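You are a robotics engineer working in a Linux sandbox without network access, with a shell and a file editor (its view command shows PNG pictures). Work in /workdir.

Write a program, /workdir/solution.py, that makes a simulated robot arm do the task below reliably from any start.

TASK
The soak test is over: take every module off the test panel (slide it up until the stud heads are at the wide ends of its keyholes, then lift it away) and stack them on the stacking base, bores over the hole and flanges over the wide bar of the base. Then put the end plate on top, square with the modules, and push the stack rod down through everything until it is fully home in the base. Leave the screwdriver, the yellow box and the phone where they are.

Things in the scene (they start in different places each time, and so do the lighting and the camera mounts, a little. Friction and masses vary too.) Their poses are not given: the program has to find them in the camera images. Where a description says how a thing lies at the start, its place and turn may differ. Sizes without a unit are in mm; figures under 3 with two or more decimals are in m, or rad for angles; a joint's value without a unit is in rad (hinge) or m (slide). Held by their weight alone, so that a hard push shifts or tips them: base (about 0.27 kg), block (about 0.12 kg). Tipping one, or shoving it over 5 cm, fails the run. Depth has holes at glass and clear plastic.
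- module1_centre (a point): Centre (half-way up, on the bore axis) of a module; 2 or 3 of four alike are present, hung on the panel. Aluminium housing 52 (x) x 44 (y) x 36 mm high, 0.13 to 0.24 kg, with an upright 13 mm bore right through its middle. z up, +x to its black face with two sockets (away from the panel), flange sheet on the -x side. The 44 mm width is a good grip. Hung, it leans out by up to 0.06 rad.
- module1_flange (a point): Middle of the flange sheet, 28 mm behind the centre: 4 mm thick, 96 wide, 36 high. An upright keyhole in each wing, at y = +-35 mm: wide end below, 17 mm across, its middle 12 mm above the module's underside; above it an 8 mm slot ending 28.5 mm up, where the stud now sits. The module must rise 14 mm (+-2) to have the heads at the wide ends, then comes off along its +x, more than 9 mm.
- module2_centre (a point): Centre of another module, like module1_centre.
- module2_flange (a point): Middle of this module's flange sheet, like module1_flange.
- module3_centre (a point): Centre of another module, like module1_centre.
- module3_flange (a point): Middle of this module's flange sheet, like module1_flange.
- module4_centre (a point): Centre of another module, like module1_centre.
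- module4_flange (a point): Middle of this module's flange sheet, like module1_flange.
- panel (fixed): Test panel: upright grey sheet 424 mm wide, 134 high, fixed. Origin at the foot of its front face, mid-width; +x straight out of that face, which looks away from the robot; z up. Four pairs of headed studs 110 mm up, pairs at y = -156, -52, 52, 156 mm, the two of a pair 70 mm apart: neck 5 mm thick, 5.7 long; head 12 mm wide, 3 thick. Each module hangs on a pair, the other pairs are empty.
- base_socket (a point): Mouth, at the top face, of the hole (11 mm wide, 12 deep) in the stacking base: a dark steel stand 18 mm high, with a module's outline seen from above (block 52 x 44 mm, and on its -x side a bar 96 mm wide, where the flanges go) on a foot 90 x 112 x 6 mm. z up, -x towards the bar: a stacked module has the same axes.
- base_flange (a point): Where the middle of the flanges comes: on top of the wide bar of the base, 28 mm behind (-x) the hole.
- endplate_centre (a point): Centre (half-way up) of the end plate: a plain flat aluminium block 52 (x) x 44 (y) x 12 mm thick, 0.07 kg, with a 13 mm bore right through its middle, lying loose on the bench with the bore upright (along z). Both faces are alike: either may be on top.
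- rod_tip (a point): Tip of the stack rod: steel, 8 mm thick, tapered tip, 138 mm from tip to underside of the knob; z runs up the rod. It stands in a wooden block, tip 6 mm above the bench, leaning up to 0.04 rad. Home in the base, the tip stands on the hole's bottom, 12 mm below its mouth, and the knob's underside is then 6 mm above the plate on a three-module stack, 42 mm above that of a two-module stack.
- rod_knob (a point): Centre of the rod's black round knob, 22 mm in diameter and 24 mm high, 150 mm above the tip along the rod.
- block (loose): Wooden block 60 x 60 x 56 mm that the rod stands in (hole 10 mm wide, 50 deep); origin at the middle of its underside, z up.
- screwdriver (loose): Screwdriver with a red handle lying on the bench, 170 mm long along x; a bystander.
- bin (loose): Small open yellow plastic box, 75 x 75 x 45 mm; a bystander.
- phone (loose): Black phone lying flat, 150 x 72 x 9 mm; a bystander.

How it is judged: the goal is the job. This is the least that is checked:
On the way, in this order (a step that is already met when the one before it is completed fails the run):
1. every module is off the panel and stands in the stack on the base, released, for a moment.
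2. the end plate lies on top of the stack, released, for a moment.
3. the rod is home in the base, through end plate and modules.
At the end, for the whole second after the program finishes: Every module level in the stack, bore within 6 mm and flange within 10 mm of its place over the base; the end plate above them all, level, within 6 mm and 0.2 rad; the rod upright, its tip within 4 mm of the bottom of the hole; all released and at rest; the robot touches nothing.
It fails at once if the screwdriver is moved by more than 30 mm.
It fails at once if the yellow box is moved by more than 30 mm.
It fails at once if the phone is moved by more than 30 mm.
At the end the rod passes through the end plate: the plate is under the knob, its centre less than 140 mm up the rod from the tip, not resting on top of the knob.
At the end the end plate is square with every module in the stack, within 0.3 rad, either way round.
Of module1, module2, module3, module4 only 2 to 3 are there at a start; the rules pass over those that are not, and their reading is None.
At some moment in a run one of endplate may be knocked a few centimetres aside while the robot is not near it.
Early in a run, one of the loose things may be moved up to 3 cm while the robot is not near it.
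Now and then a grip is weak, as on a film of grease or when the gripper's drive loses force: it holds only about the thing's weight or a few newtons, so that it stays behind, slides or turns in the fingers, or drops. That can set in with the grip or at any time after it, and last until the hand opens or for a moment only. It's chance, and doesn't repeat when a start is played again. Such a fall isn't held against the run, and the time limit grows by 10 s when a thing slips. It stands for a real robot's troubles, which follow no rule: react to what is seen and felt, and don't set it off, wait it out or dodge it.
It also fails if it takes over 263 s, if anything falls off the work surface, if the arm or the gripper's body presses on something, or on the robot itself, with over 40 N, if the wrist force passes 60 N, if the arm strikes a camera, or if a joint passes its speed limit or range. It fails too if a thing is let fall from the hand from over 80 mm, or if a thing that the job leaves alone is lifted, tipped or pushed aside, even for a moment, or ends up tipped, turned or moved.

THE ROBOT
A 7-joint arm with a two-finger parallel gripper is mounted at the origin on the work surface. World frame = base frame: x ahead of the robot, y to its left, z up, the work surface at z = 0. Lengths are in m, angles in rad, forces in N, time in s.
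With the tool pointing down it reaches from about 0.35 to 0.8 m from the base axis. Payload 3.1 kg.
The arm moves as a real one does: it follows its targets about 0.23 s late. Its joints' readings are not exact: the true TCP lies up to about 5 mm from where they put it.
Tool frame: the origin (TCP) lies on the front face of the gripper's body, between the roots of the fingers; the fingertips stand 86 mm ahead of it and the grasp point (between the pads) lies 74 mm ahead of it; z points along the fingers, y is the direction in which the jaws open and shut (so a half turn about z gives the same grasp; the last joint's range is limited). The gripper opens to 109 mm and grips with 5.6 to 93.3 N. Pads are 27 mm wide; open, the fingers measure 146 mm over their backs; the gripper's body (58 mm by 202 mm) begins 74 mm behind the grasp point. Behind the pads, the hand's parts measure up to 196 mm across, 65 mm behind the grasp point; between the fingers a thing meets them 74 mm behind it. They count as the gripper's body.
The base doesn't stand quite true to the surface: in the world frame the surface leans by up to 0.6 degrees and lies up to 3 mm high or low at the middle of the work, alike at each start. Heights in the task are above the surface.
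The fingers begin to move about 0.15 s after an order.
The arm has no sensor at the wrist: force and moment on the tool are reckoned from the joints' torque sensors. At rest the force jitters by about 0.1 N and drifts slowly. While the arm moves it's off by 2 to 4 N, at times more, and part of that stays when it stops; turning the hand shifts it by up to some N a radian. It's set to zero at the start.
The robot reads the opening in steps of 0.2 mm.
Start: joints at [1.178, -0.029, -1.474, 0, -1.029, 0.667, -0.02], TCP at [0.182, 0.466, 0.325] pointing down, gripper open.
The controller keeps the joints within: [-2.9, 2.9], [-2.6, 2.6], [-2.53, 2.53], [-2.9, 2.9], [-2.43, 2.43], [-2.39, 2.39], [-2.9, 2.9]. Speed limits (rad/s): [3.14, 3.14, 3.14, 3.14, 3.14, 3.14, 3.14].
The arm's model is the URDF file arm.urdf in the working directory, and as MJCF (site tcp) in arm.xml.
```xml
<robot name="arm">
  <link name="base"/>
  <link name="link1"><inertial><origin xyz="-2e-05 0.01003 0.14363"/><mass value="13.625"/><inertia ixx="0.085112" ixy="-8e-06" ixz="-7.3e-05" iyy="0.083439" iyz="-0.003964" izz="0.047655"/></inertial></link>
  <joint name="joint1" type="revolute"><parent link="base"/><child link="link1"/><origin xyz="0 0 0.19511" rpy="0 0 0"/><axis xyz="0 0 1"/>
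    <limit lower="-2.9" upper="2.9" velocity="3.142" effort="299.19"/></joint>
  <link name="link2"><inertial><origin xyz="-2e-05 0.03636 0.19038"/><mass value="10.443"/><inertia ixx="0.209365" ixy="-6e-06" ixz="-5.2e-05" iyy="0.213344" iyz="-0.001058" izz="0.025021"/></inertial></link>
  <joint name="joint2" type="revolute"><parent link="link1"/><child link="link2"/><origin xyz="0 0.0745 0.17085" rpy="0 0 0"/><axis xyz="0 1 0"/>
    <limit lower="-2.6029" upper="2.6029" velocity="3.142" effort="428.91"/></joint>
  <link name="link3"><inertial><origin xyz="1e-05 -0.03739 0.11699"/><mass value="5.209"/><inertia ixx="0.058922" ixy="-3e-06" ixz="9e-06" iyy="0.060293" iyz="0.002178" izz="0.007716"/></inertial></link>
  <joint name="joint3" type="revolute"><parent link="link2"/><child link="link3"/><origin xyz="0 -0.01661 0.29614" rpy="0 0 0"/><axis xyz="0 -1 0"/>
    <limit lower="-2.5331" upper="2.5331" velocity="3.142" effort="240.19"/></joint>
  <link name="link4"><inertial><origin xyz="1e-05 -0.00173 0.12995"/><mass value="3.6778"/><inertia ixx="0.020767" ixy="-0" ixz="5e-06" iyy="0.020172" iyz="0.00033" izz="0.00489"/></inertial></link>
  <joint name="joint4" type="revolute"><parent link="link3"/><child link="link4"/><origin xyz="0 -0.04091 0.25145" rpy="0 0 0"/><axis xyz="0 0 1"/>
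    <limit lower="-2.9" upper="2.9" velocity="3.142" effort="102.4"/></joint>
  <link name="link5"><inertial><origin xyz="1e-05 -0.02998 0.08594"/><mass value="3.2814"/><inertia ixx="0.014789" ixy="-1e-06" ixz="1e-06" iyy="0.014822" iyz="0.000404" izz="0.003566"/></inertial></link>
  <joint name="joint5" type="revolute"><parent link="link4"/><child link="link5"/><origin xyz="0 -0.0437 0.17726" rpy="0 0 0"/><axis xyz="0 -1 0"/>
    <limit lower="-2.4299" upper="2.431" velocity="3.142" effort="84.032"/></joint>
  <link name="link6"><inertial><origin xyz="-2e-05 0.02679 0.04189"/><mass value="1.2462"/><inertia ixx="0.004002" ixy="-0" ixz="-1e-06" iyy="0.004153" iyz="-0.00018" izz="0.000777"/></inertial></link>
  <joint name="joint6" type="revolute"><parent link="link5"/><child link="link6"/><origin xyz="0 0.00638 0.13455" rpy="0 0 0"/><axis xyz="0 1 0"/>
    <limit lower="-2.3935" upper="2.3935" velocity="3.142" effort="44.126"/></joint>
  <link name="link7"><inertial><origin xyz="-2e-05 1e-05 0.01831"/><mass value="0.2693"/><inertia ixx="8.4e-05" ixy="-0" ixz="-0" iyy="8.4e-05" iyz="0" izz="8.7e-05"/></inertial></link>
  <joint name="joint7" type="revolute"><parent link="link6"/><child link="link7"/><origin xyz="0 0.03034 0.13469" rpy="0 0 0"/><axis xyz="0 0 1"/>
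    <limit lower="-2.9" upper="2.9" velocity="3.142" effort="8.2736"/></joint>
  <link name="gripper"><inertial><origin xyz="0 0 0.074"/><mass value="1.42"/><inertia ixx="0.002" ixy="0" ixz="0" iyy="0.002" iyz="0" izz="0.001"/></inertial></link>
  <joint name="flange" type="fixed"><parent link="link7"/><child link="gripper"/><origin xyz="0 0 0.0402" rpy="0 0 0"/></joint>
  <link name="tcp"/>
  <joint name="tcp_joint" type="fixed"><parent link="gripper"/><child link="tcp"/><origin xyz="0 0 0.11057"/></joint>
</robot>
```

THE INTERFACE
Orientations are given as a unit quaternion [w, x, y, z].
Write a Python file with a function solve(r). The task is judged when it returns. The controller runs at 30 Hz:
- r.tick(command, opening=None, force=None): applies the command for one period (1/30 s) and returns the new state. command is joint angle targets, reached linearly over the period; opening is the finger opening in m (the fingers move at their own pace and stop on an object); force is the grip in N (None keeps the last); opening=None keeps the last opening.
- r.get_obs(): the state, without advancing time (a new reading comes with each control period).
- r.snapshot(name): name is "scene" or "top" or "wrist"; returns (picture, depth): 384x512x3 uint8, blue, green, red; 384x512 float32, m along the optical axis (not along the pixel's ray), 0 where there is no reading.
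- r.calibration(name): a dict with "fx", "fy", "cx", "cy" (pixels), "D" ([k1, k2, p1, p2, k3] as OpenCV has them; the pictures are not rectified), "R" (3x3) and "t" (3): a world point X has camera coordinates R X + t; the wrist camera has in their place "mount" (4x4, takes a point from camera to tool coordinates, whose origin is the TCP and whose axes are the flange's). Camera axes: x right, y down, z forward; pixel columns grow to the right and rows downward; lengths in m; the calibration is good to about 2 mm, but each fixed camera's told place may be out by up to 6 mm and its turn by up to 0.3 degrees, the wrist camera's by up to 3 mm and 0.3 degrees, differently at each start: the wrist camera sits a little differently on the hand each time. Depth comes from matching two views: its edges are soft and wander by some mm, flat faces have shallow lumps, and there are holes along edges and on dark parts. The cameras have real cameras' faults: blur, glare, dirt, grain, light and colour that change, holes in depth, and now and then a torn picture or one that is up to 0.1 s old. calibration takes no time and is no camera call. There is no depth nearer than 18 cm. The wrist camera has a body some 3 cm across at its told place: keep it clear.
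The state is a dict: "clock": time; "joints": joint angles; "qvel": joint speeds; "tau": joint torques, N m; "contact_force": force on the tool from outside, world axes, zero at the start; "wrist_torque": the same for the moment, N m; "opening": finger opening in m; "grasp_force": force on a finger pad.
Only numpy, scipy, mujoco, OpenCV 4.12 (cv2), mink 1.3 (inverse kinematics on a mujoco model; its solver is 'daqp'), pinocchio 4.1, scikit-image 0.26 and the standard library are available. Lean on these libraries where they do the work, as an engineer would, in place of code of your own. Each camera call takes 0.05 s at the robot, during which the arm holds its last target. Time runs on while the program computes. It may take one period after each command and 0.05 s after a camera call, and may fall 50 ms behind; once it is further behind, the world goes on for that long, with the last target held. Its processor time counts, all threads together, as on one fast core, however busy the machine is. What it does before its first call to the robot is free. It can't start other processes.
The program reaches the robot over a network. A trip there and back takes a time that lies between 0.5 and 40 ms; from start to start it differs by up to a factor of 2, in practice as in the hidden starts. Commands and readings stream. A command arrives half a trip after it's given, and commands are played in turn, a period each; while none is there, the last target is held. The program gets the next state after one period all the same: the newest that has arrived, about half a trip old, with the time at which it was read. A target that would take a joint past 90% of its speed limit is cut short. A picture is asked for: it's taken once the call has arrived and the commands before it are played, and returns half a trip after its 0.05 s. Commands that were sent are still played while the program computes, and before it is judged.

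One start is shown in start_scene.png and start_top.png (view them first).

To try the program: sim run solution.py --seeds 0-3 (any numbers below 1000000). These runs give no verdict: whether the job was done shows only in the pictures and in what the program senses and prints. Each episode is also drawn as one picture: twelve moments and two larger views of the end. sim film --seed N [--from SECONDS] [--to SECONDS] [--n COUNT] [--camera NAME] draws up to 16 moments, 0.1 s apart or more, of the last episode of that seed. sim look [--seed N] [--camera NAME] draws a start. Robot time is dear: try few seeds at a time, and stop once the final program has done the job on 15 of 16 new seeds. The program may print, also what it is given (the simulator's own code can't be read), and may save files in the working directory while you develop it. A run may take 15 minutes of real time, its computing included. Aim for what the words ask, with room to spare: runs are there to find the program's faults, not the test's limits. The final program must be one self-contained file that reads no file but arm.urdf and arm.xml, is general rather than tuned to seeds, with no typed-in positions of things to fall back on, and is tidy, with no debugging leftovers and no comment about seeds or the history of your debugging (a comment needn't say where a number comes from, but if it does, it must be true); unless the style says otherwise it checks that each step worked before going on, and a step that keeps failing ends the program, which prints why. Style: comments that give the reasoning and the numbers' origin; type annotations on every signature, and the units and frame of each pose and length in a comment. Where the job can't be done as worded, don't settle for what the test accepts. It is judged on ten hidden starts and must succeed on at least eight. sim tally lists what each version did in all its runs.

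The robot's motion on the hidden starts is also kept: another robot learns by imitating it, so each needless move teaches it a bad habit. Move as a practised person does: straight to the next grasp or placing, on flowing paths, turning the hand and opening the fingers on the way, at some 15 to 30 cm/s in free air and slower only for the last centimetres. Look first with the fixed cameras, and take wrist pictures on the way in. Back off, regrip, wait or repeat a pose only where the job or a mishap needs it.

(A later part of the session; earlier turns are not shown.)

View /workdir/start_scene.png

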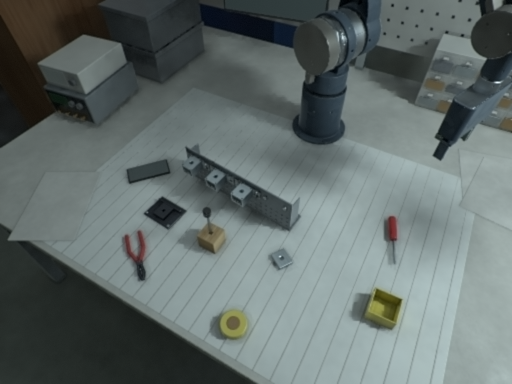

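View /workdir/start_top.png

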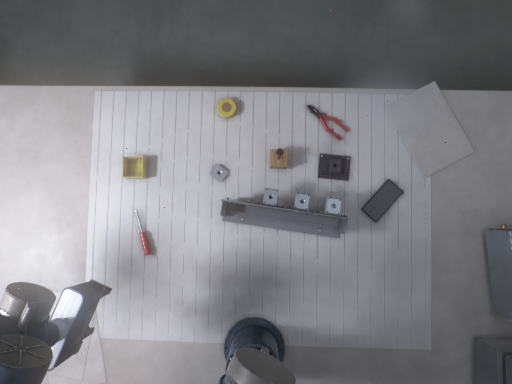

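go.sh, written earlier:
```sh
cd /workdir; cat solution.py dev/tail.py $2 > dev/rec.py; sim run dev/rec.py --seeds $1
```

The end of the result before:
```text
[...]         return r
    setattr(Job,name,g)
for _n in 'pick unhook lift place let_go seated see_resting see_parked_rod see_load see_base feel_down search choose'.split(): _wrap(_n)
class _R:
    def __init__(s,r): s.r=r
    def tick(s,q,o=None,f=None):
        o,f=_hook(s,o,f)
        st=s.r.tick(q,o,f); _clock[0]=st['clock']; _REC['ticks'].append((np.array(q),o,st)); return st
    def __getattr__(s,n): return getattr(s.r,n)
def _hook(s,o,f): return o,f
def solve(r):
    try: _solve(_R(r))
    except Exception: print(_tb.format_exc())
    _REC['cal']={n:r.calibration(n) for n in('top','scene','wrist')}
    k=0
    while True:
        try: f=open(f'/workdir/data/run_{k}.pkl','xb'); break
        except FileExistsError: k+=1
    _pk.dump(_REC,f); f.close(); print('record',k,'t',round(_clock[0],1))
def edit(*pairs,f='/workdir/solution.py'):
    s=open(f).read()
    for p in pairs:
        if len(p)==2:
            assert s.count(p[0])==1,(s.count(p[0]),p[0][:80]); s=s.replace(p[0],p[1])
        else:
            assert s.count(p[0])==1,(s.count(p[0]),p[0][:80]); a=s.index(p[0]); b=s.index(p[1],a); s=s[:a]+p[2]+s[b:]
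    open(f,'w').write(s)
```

```bash
cd /workdir && sed -n 1066,1086p solution.py; echo ......; sed -n 1296,1600p solution.py
```

```bash
cd /workdir && bash dev/go.sh 1-2; cat dev/show.py dev/tr.py dev/lib.py
```

```text
            return False
        # Leaning, the rod touches the 50 mm hole at both ends, so its axis crosses the hole's
        # middle, 125 mm under the knob's centre.
        pivot = view.level(*carry(block, -25 * MM * UP)[:2], 31 * MM, yaw_of(self.base))
        swung = self.best_fit(view, rebased(rod_edges, frame(z=125 * MM)), [pivot], (0, 0, 0, 25, 25, 0),
                              np.concatenate([self.screens(hand), [block @ BLOCK_BOX]]))
        if swung is not None:
            self.block, self.rod.pose, self.rod.height = block, swung @ frame(z=125 * MM), 156 * MM
        return swung is not None

    def see_clutter(self, view: View, hand: Array, *without: Thing) -> list[Array]:
        """Note the other things in a wrist picture; returns their clusters of world points (m)."""
        clusters = strays(view, np.concatenate([self.obstacles(*without), hand @ hand_boxes(self.arm.state["opening"])]))
        self.clutter = np.reshape([box_around(view, points) for points in clusters], (-1, 4, 4))
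        return clusters

    def fit_load(self, view: View, hand: Array, start: Array, spread: Sequence[float]) -> Fit:
        """Fit the held thing from a pose in the hand frame, with a spread along and about the
        hand's axes. The result too is in the hand frame."""
        self.step()
        fit = fit_edges(view, rebased(self.held.kind.edges, start), hand, spread,
......
                return False
            if distance_between(hand, goal()[0]) > mouth + 35 * MM and thing.kind is not ROD:
                if not thing.parked:
                    self.step()
                    self.see_clutter(view, hand)
                self.step()
                plan()
            return True

        plan()
        # The fingertips, 12 mm ahead of the grasp point, draw level with the thing here.
        mouth = 12 * MM + max(part[2, 3] + np.abs(part[2, :3]).sum()
                              for part in np.linalg.inv(self.move.grip.hand) @ thing.kind.boxes)
        hanging = thing.kind is MODULE and thing.parked  # nothing is near under the fingertips
        legs = [(0.0, NEAR)] if hanging else [(mouth + 28 * MM, NEAR), (3 * MM, CLOSE), (0.0, 1.5 * CREEP)]
        if not self.home_in(goal, see, mouth, legs):
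            raise Lost("the wrist camera does not show it where it should be")
        # The fingers take 0.3 s to arrive, so they may start while the hand settles.
        if self.feel_down(8.0, lambda: self.arm.arrived(3 * MM)) and distance_between(self.arm.hand, goal()[0]) > 5 * MM:
            raise Lost("the fingers landed on something")
        width = self.move.grip.width
        self.arm.opening, self.arm.grip_force = 0.0, thing.kind.force
        self.play(lambda: self.arm.state["grasp_force"] > 0.7 * thing.kind.force, patience=1.0)
        if self.arm.state["grasp_force"] < 0.5 * thing.kind.force:
            raise Lost("the grip does not build up")
        if abs(self.arm.state["opening"] - width) > 2.5 * MM:
            raise Lost(f"the fingers closed to {self.arm.state['opening'] / MM:.0f} mm, not {width / MM:.0f}")
        # The pads centre it and turn it square. Along them it stays as it was found, but for the
        # height, which this picture at rest tells better than those taken on the move.
        view, hand = self.arm.look()
        found = shifted(goal()[0], (thing.height - view.height_of(thing.pose[:3, 3])) * UP)
        x, _, z, _, pitch, _ = unframe(np.linalg.inv(hand) @ found)
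        self.held, self.in_hand = thing, frame(x, 0.0, z, pitch=pitch) @ np.linalg.inv(self.move.grip.hand)
        fit = self.fit_load(view, hand, self.in_hand, (1.0, 0.5, 0, 0, 0, 0))
        if fit.support > SUPPORT:
            self.in_hand = fit.pose

    def unhook(self, module: Thing) -> None:
        """Slide the held module up to the wide ends of its keyholes and draw it off the studs."""
        hung, (out, _, up) = self.arm.end, self.panel[:3, :3].T
        # Leaning, it gains 0.8 mm of play between panel and stud heads on the way up; take half.
        raised = shifted(hung, (14 * MM + HUNG_AT[2, 3] - module.height) * up + 0.4 * MM * out)
        try:
            self.arm.route(raised, 0.05)
            self.play(lambda: self.arm.arrived(0.8 * MM))
            if not self.see_load(*self.arm.look()):
                raise Trouble("it did not rise with the fingers")
            self.arm.route(shifted(raised, 22 * MM * out), 0.06)  # the heads stand 9 mm out
            self.play(lambda: not self.arm.queue)
        except Trouble:
            if self.held:  # hang it back, so that it can be let go
                self.arm.route(raised, CLOSE)
                self.arm.route(hung, 1.5 * CREEP)
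                self.feel_down(5.0, lambda: self.arm.arrived(1 * MM))
                self.let_go()
            raise
        module.parked = False

    def lift(self, thing: Thing) -> None:
        """Free the held thing from where it rests; the journey flows on from there."""
        if thing.kind is MODULE and thing.parked:
            self.unhook(thing)
        elif thing.parked:  # draw the rod from its block, bringing it upright so that it doesn't bind
            upright = self.block @ frame(z=168 * MM, yaw=yaw_of(thing.pose) - yaw_of(self.block))
            self.arm.route(upright @ np.linalg.inv(self.in_hand), 0.12)
            self.play(lambda: not self.arm.queue)
            thing.parked = False
        else:
            self.arm.route(shifted(self.arm.end, 15 * MM * UP), 1.5 * NEAR)

    def place(self, thing: Thing, nudge: Array) -> None:
        """Carry the held thing to its place, moved by `nudge` (world, m), and lower it until it
        is felt to rest there."""
        def goal() -> tuple[Array, Array]:
            """The hand with the thing in its place, reached square to the bench."""
            pose = self.seat(thing, self.move.turn) if self.move.spot is None else self.move.spot
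            return shifted(pose, nudge) @ np.linalg.inv(self.in_hand), self.base[:3, 2]

        def see(view: View, hand: Array) -> bool:
            """Measure the load and the base, or else the stack's top, in one picture."""
            self.see_load(view, hand)
            if self.move.spot is not None:
                return True
            if not self.see_base(view, hand):
                if not self.stack:
                    return False
                top, was = self.stack[-1], self.stack[-1].pose
                if not self.see_resting(view, hand, top):
                    return False
                shift, top.pose = (top.pose - was)[:3, 3], was
                self.move_base(shifted(self.base, shift))
            if thing.kind is MODULE and room(goal()[0] @ hand_boxes(self.move.grip.width + SPARE)[2:],
                                             self.obstacles(thing, *self.stack)).min() < 1 * MM:
                print("module: no room for the hand at the base in this grip; it is set down for another")
                self.arm.queue.clear()
                self.see_clutter(view, hand)
                self.spots = bare_spots(view, hand[:3, 3])
                self.move = self.choose(thing)
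            return True

        if thing.kind is ROD:
            # Slowly into the plate's bore and onto the hole's bottom. A snag in between makes the
            # knob slide in its light grip.
            mouth = (len(self.modules) * 36 + 24) * MM
            legs, limit = [(mouth + 28 * MM, NEAR), (mouth + 6 * MM, CLOSE), (mouth - 6 * MM, 2 * CREEP),
                           (16 * MM, CLOSE), (4 * MM, 2 * CREEP), (-8 * MM, CREEP)], 7.0
        else:
            mouth, legs, limit = 0.0, [(28 * MM, NEAR), (5 * MM, CLOSE), (-8 * MM, CREEP)], 4.0
        if not self.home_in(goal, see, mouth, legs):
            raise Trouble("the wrist camera does not show the base")
        self.feel_down(limit, lambda: self.arm.arrived(1 * MM))
        short = (self.arm.hand - goal()[0])[2, 3]
        if short > 5 * MM:
            raise Trouble(f"it stopped {short / MM:.0f} mm above its place")
        thing.pose = self.arm.hand @ self.in_hand
        if self.move.spot is None:
            thing.height, thing.lean = 18 * MM + (np.linalg.inv(self.base) @ self.seat(thing))[2, 3], frame()
        elif self.move.spot[2, 2] > 0.5:
            thing.height, thing.lean = 18 * MM, frame()
        else:
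            thing.height, thing.lean = 30 * MM, frame(pitch=-np.pi / 2)

    def let_go(self) -> None:
        """Open the fingers and start back along them; returns once the hand is on its way."""
        self.held = None
        self.arm.opening = max(self.move.grip.width + SPARE, self.arm.state["opening"] + 6 * MM)
        opened = min(self.arm.state["opening"] + 2 * MM, self.arm.opening - 1 * MM)
        self.play(lambda: self.arm.state["opening"] > opened)
        start = self.arm.end
        self.arm.route(start @ frame(z=60 * MM), 0.16)
        self.play(lambda: distance_between(self.arm.hand, start) > 15 * MM)

    def seated(self, thing: Thing) -> bool:
        """Whether wrist pictures show a released thing well on its seat."""
        for _ in range(3):
            view, hand = self.arm.look()
            self.see_base(view, hand, thing)
            seat = self.seat(thing)
            top = Plan(view, seat[:2, 3], view.height_of(seat[:3, 3]) + thing.kind.top,
                       7 * MM if thing.kind is ROD else 20 * MM, 1 * MM)
            heights = top.draw(view.heights)
            if (thing.kind is ROD or self.see_resting(view, hand, thing)) and np.isfinite(heights).mean() > 0.15:
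                break
        else:
            raise Lost("it is not to be seen on the stack")
        proud = np.nanmedian(heights) - top.height
        if thing.kind is ROD:
            print(f"rod: knob {proud / MM:+.1f} mm from its height at home")
            if abs(proud) > 2.5 * MM:
                raise Lost("it is not home")
            return True
        x, y = (np.linalg.inv(seat) @ thing.pose)[:2, 3]
        turn = min(angle_between(thing.pose, self.seat(thing, turn)) for turn in thing.kind.turns)
        print(f"{thing.kind.name}: {x / MM:+.1f}, {y / MM:+.1f} mm from the hole, {turn:.3f} rad askew, "
              f"top {proud / MM:+.1f} mm")
        if abs(proud) > 3 * MM:
            raise Lost("it does not lie flat on the stack")
        return np.hypot(x, y) < 2.3 * MM and turn < 0.08  # the 13 mm bores leave the 8 mm rod 2.5 mm a side

    # ---- mishaps

    def search(self, thing: Thing) -> None:
        """Look down over where a thing was last known, then to the sides and beyond (a rod may
        roll), until it is recognised however it lies."""
        self.arm.opening = 100 * MM  # the fingers then hide least
        x, y = thing.pose[:2, 3]
        for dx, dy in ((0.0, 0.0), (0.0, 0.2), (0.12, 0.0), (0.0, -0.2), (-0.15, 0.0)):
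            over = np.array([x + dx - 0.02, y + dy])
            over *= np.clip(np.linalg.norm(over), 0.38, 0.74) / np.linalg.norm(over)
            self.travel(frame(*over, 0.21, yaw_of(self.panel)))
            self.play(lambda: self.arm.arrived(0.5 * MM))
            view, hand = self.arm.look()
            if distance_between(hand, self.base) < 0.3:
                self.see_base(view, hand)
            clusters = self.see_clutter(view, hand, thing)
            fits = [fit for points in clusters if (fit := recognise(view, thing.kind, points, self.screens(hand)))]
            if fits:
                self.note_rest(view, thing, max(fits, key=lambda fit: fit.score).pose)
                self.see_clutter(view, hand)
                self.spots = bare_spots(view, thing.pose[:3, 3])
                return
        raise Trouble(f"the {thing.kind.name} is nowhere to be seen")

    def note_rest(self, view: View, thing: Thing, pose: Array) -> None:
        """Take the world pose in which a thing has been found, naming its axes as the grips do."""
        if thing.kind is PLATE and pose[2, 2] < 0:  # both faces are alike
            pose = pose @ frame(roll=np.pi)
        if thing.kind is ROD:  # x up if it lies, and as the base's if it stands
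            along = np.linalg.inv(pose)[:3, :3] @ (self.base[:3, 0] if pose[2, 2] > 0.9 else view.normal)
            pose = pose @ frame(yaw=np.arctan2(along[1], along[0]))
            thing.parked = bool(inside(carry(pose, -140 * MM * UP), (self.block @ BLOCK_BOX)[None]))
        thing.pose, thing.height = pose, float(view.height_of(pose[:3, 3]))
        thing.lean = np.linalg.inv(view.level(*pose[:2, 3], thing.height, yaw_of(pose))) @ pose
        if thing.kind is MODULE:
            thing.parked = thing.height > 85 * MM and (np.linalg.inv(self.panel) @ pose)[0, 3] < 45 * MM and any(
                distance_between(pose, self.panel @ frame(y=slot) @ HUNG_AT) < 20 * MM for slot in SLOTS)
            if thing.parked and abs(thing.height - HUNG_AT[2, 3]) < 3 * MM:
                thing.height, thing.lean = HUNG_AT[2, 3], HUNG_LEAN
        if thing.lean[2, 2] > 0.998 and not thing.parked:  # level, as far as can be told
            thing.lean = frame()
        print(f"{thing.kind.name}: found {thing.height / MM:.0f} mm up, "
              f"tilted by {np.arccos(np.clip(thing.lean[2, 2], -1, 1)):.2f} rad")

    def find_again(self, thing: Thing) -> bool:
        """Find a lost thing and see that it has not upset the stack; True if it is on its seat."""
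        self.arm.queue.clear()
        self.let_go()
        self.search(thing)
        if distance_between(thing.pose, self.seat(thing)) < 4 * MM and thing.lean[2, 2] > 0.99:
            return self.seated(thing)
        if self.stack and 60 * MM < np.linalg.norm((thing.pose - self.base)[:2, 3]) < 150 * MM and thing.kind is not ROD:
            top = self.stack.pop()
            self.deliver(top, check_first=True)
        return False

    # ---- the whole

    def deliver(self, thing: Thing, check_first: bool = False) -> None:
        """Bring one thing onto the stack, trying again if a step fails."""
        lost, stalls = False, 0
        for _ in range(ATTEMPTS):
            try:
                done = self.find_again(thing) if lost else check_first and self.seated(thing)
                lost = check_first = False
                if not done:
                    if self.held:
                        self.arm.route(shifted(self.arm.end, 15 * MM * UP), NEAR)
                    else:
                        self.pick(thing)
                        self.lift(thing)
                    # A rod that keeps stopping short is tried 2 mm to each side in turn.
                    nudge = frame(yaw=stalls * np.pi / 2)[:3, 0] * 2 * MM * (thing.kind is ROD and stalls > 1)
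                    self.place(thing, nudge)
                    self.let_go()
                    done = self.move.spot is None and self.seated(thing)
                if done:
                    self.stack.append(thing)
                    self.clutter, self.spots = self.clutter[:0], []
                    return
            except Trouble as trouble:
                print(f"{thing.kind.name}: {trouble}")
                stalls += self.held is not None
                lost, check_first = self.held is None and (lost or not thing.parked or isinstance(trouble, Lost)), False
        raise GiveUp(f"the {thing.kind.name} could not be stacked in {ATTEMPTS} tries")

    def run(self) -> None:
        """Stack the modules, cap them with the end plate and pin them with the rod."""
        while left := [module for module in self.modules if module not in self.stack]:
            # Nearest first, unless another one hangs where the hand will need room at the base.
            self.deliver(min(left, key=lambda m: self.choose(m).cost + distance_between(m.pose, self.arm.end)))
        self.deliver(self.plate)
        self.deliver(self.rod)
        self.play(lambda: self.arm.arrived(1 * MM))


def solve(r: Any) -> None:
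    """Do the task with the robot `r`, or print why it was given up."""
    cv2.setNumThreads(1)  # all threads' processor time counts, so more of them gain nothing
    arm = Arm(r, mujoco.MjModel.from_xml_path("arm.xml"))
    for _ in range(3):  # a picture may be torn
        try:
            job = Job(r, arm)
            break
        except Trouble as trouble:
            print(f"first look: {trouble}")
    else:
        print("giving up: the things cannot be found")
        return
    try:
        job.run()
        print("done: the stack is built and the rod is home")
    except (Trouble, GiveUp) as trouble:
        arm.halt()
        print(f"giving up: {trouble}")
```

```text
seed 1: ran (24.3 s, 0.22 s of it while the program computed)
  peaks (forces smoothed over 0.04 s; joint_speed as a share of its limit): {'wrist_N': 44.12, 'joint_speed': 0.36}
  printed:
    module: +1.0, +0.4 mm from the hole, 0.000 rad askew, top -0.8 mm
    module: +0.7, +0.2 mm from the hole, 0.001 rad askew, top -0.8 mm
    end plate: the hand bumped into something
    end plate: the hand bumped into something
    end plate: the hand bumped into something
    end plate: the hand bumped into something
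    end plate: the hand bumped into something
    end plate: the hand bumped into something
    giving up: the end plate could not be stacked in 6 tries
    record 10 t 22.9
seed 2: ran (54.82 s, 0.81 s of it while the program computed)
  peaks (forces smoothed over 0.04 s; joint_speed as a share of its limit): {'wrist_N': 11.49, 'joint_speed': 0.59}
  printed:
    module: +1.7, +1.1 mm from the hole, 0.004 rad askew, top -2.2 mm
    module: +0.4, -0.8 mm from the hole, 0.002 rad askew, top -0.6 mm
    module: +0.6, -0.3 mm from the hole, 0.001 rad askew, top -0.4 mm
    end plate: it slipped out of the fingers
    end plate: found 6 mm up, tilted by 0.00 rad
    end plate: +0.7, -0.4 mm from the hole, 0.021 rad askew, top -0.3 mm
    rod: knob -0.2 mm from its height at home
    done: the stack is built and the rod is home
    record 11 t 53.5
seed 1 drawn, picture: /workdir/pics/film_42_1.png
seed 2 drawn, picture: /workdir/pics/film_42_2.png
2 run
exec(open('/workdir/dev/lib.py').read())
R=load(sys.argv[1]); t0,t1=map(float,sys.argv[2:4]) if len(sys.argv)>2 else (0,999)
ims=[]
for i,f in enumerate(R['fits']):
    if not t0<=f['t']<=t1 or R['shots'][f['shot']][3]!='wrist': continue
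    print(i,f['shot'],round(f['t'],2),f['name'][:8].ljust(8),'sup %.2f sc %.2f cpu %.0f'%(f['support'],f['score'],f['cpu']*1e3),co(np.linalg.inv(f['start'])@f['pose']),co(f['pose']))
    ims.append(crop(view(R,f['shot']),f['px'],f['vis'],f"{i} {f['t']:.1f} {f['name'][:6]} {f['support']:.2f}",280))
tile(ims[:49],7)
print([(round(t,1),n) for t,n,_ in R['ev'] if n in 'pick lift place let_go seated search'.split()])
exec(open('/workdir/dev/lib.py').read())
R=load(sys.argv[1]); t0,t1=map(float,sys.argv[2:4]); n=int(sys.argv[4]) if len(sys.argv)>4 else 1
m=mujoco.MjModel.from_xml_path('arm.xml'); c=mink.Configuration(m)
def H(q): c.update(q); return c.get_transform_frame_to_world("tcp","site").as_matrix()@np.linalg.inv(TOOL_IN_HAND)
np.set_printoptions(precision=1)
last=t0
for q,o,s in R['ticks'][::n]:
    if t0<=s['clock']<=t1:
        ev=[e for t,e,_ in R['ev'] if last<t<=s['clock']]; last=s['clock']
        print('%.2f'%s['clock'],co(H(q))[:3],co(H(s['joints'])),s['contact_force'],'%.1f %.1f %.0f'%(o*1e3,s['opening']*1e3,s['grasp_force']),*ev)
import pickle,sys,time,glob
exec(open('/workdir/solution.py').read())
np.set_printoptions(linewidth=220,suppress=True,precision=2)
def load(k): return pickle.load(open(f'/workdir/data/run_{k}.pkl','rb'))
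_L={}
def view(R,i):
    s,p,t,n=R['shots'][i]
    if n not in _L: _L[n]=Lens(R['cal'][n])
    return View(s,_L[n],p)
def co(T):
    r=pinocchio.rpy.matrixToRpy(T[:3,:3].copy()); return np.r_[T[:3,3],r[::-1]]*1e3
def tile(ims,n):
    ims=list(ims)+[np.zeros_like(ims[0])]*(-len(ims)%n)
    cv2.imwrite('/workdir/pics/v.png',np.vstack([np.hstack(ims[i:i+n]) for i in range(0,len(ims),n)]))
def crop(v,P,vis=None,text='',out=330):
    vis=np.ones(len(P),bool) if vis is None else vis
    Q=P[vis] if vis.any() else P
    c=((Q.max(0)+Q.min(0))/2).round(); size=int(np.clip(np.ptp(Q,axis=0).max()/2+12,20,150)); sc=out/(2*size+1)
    big=cv2.resize(cv2.getRectSubPix(v.colour.astype(np.uint8),(2*size+1,2*size+1),tuple(map(float,c))),(out,out),interpolation=cv2.INTER_CUBIC)
    for q in Q-c+size: cv2.circle(big,tuple(((q+.5)*sc-.5).round().astype(int)),1,(0,0,255),-1)
    cv2.putText(big,text,(2,12),0,.42,(0,200,0),1)
    return big
```

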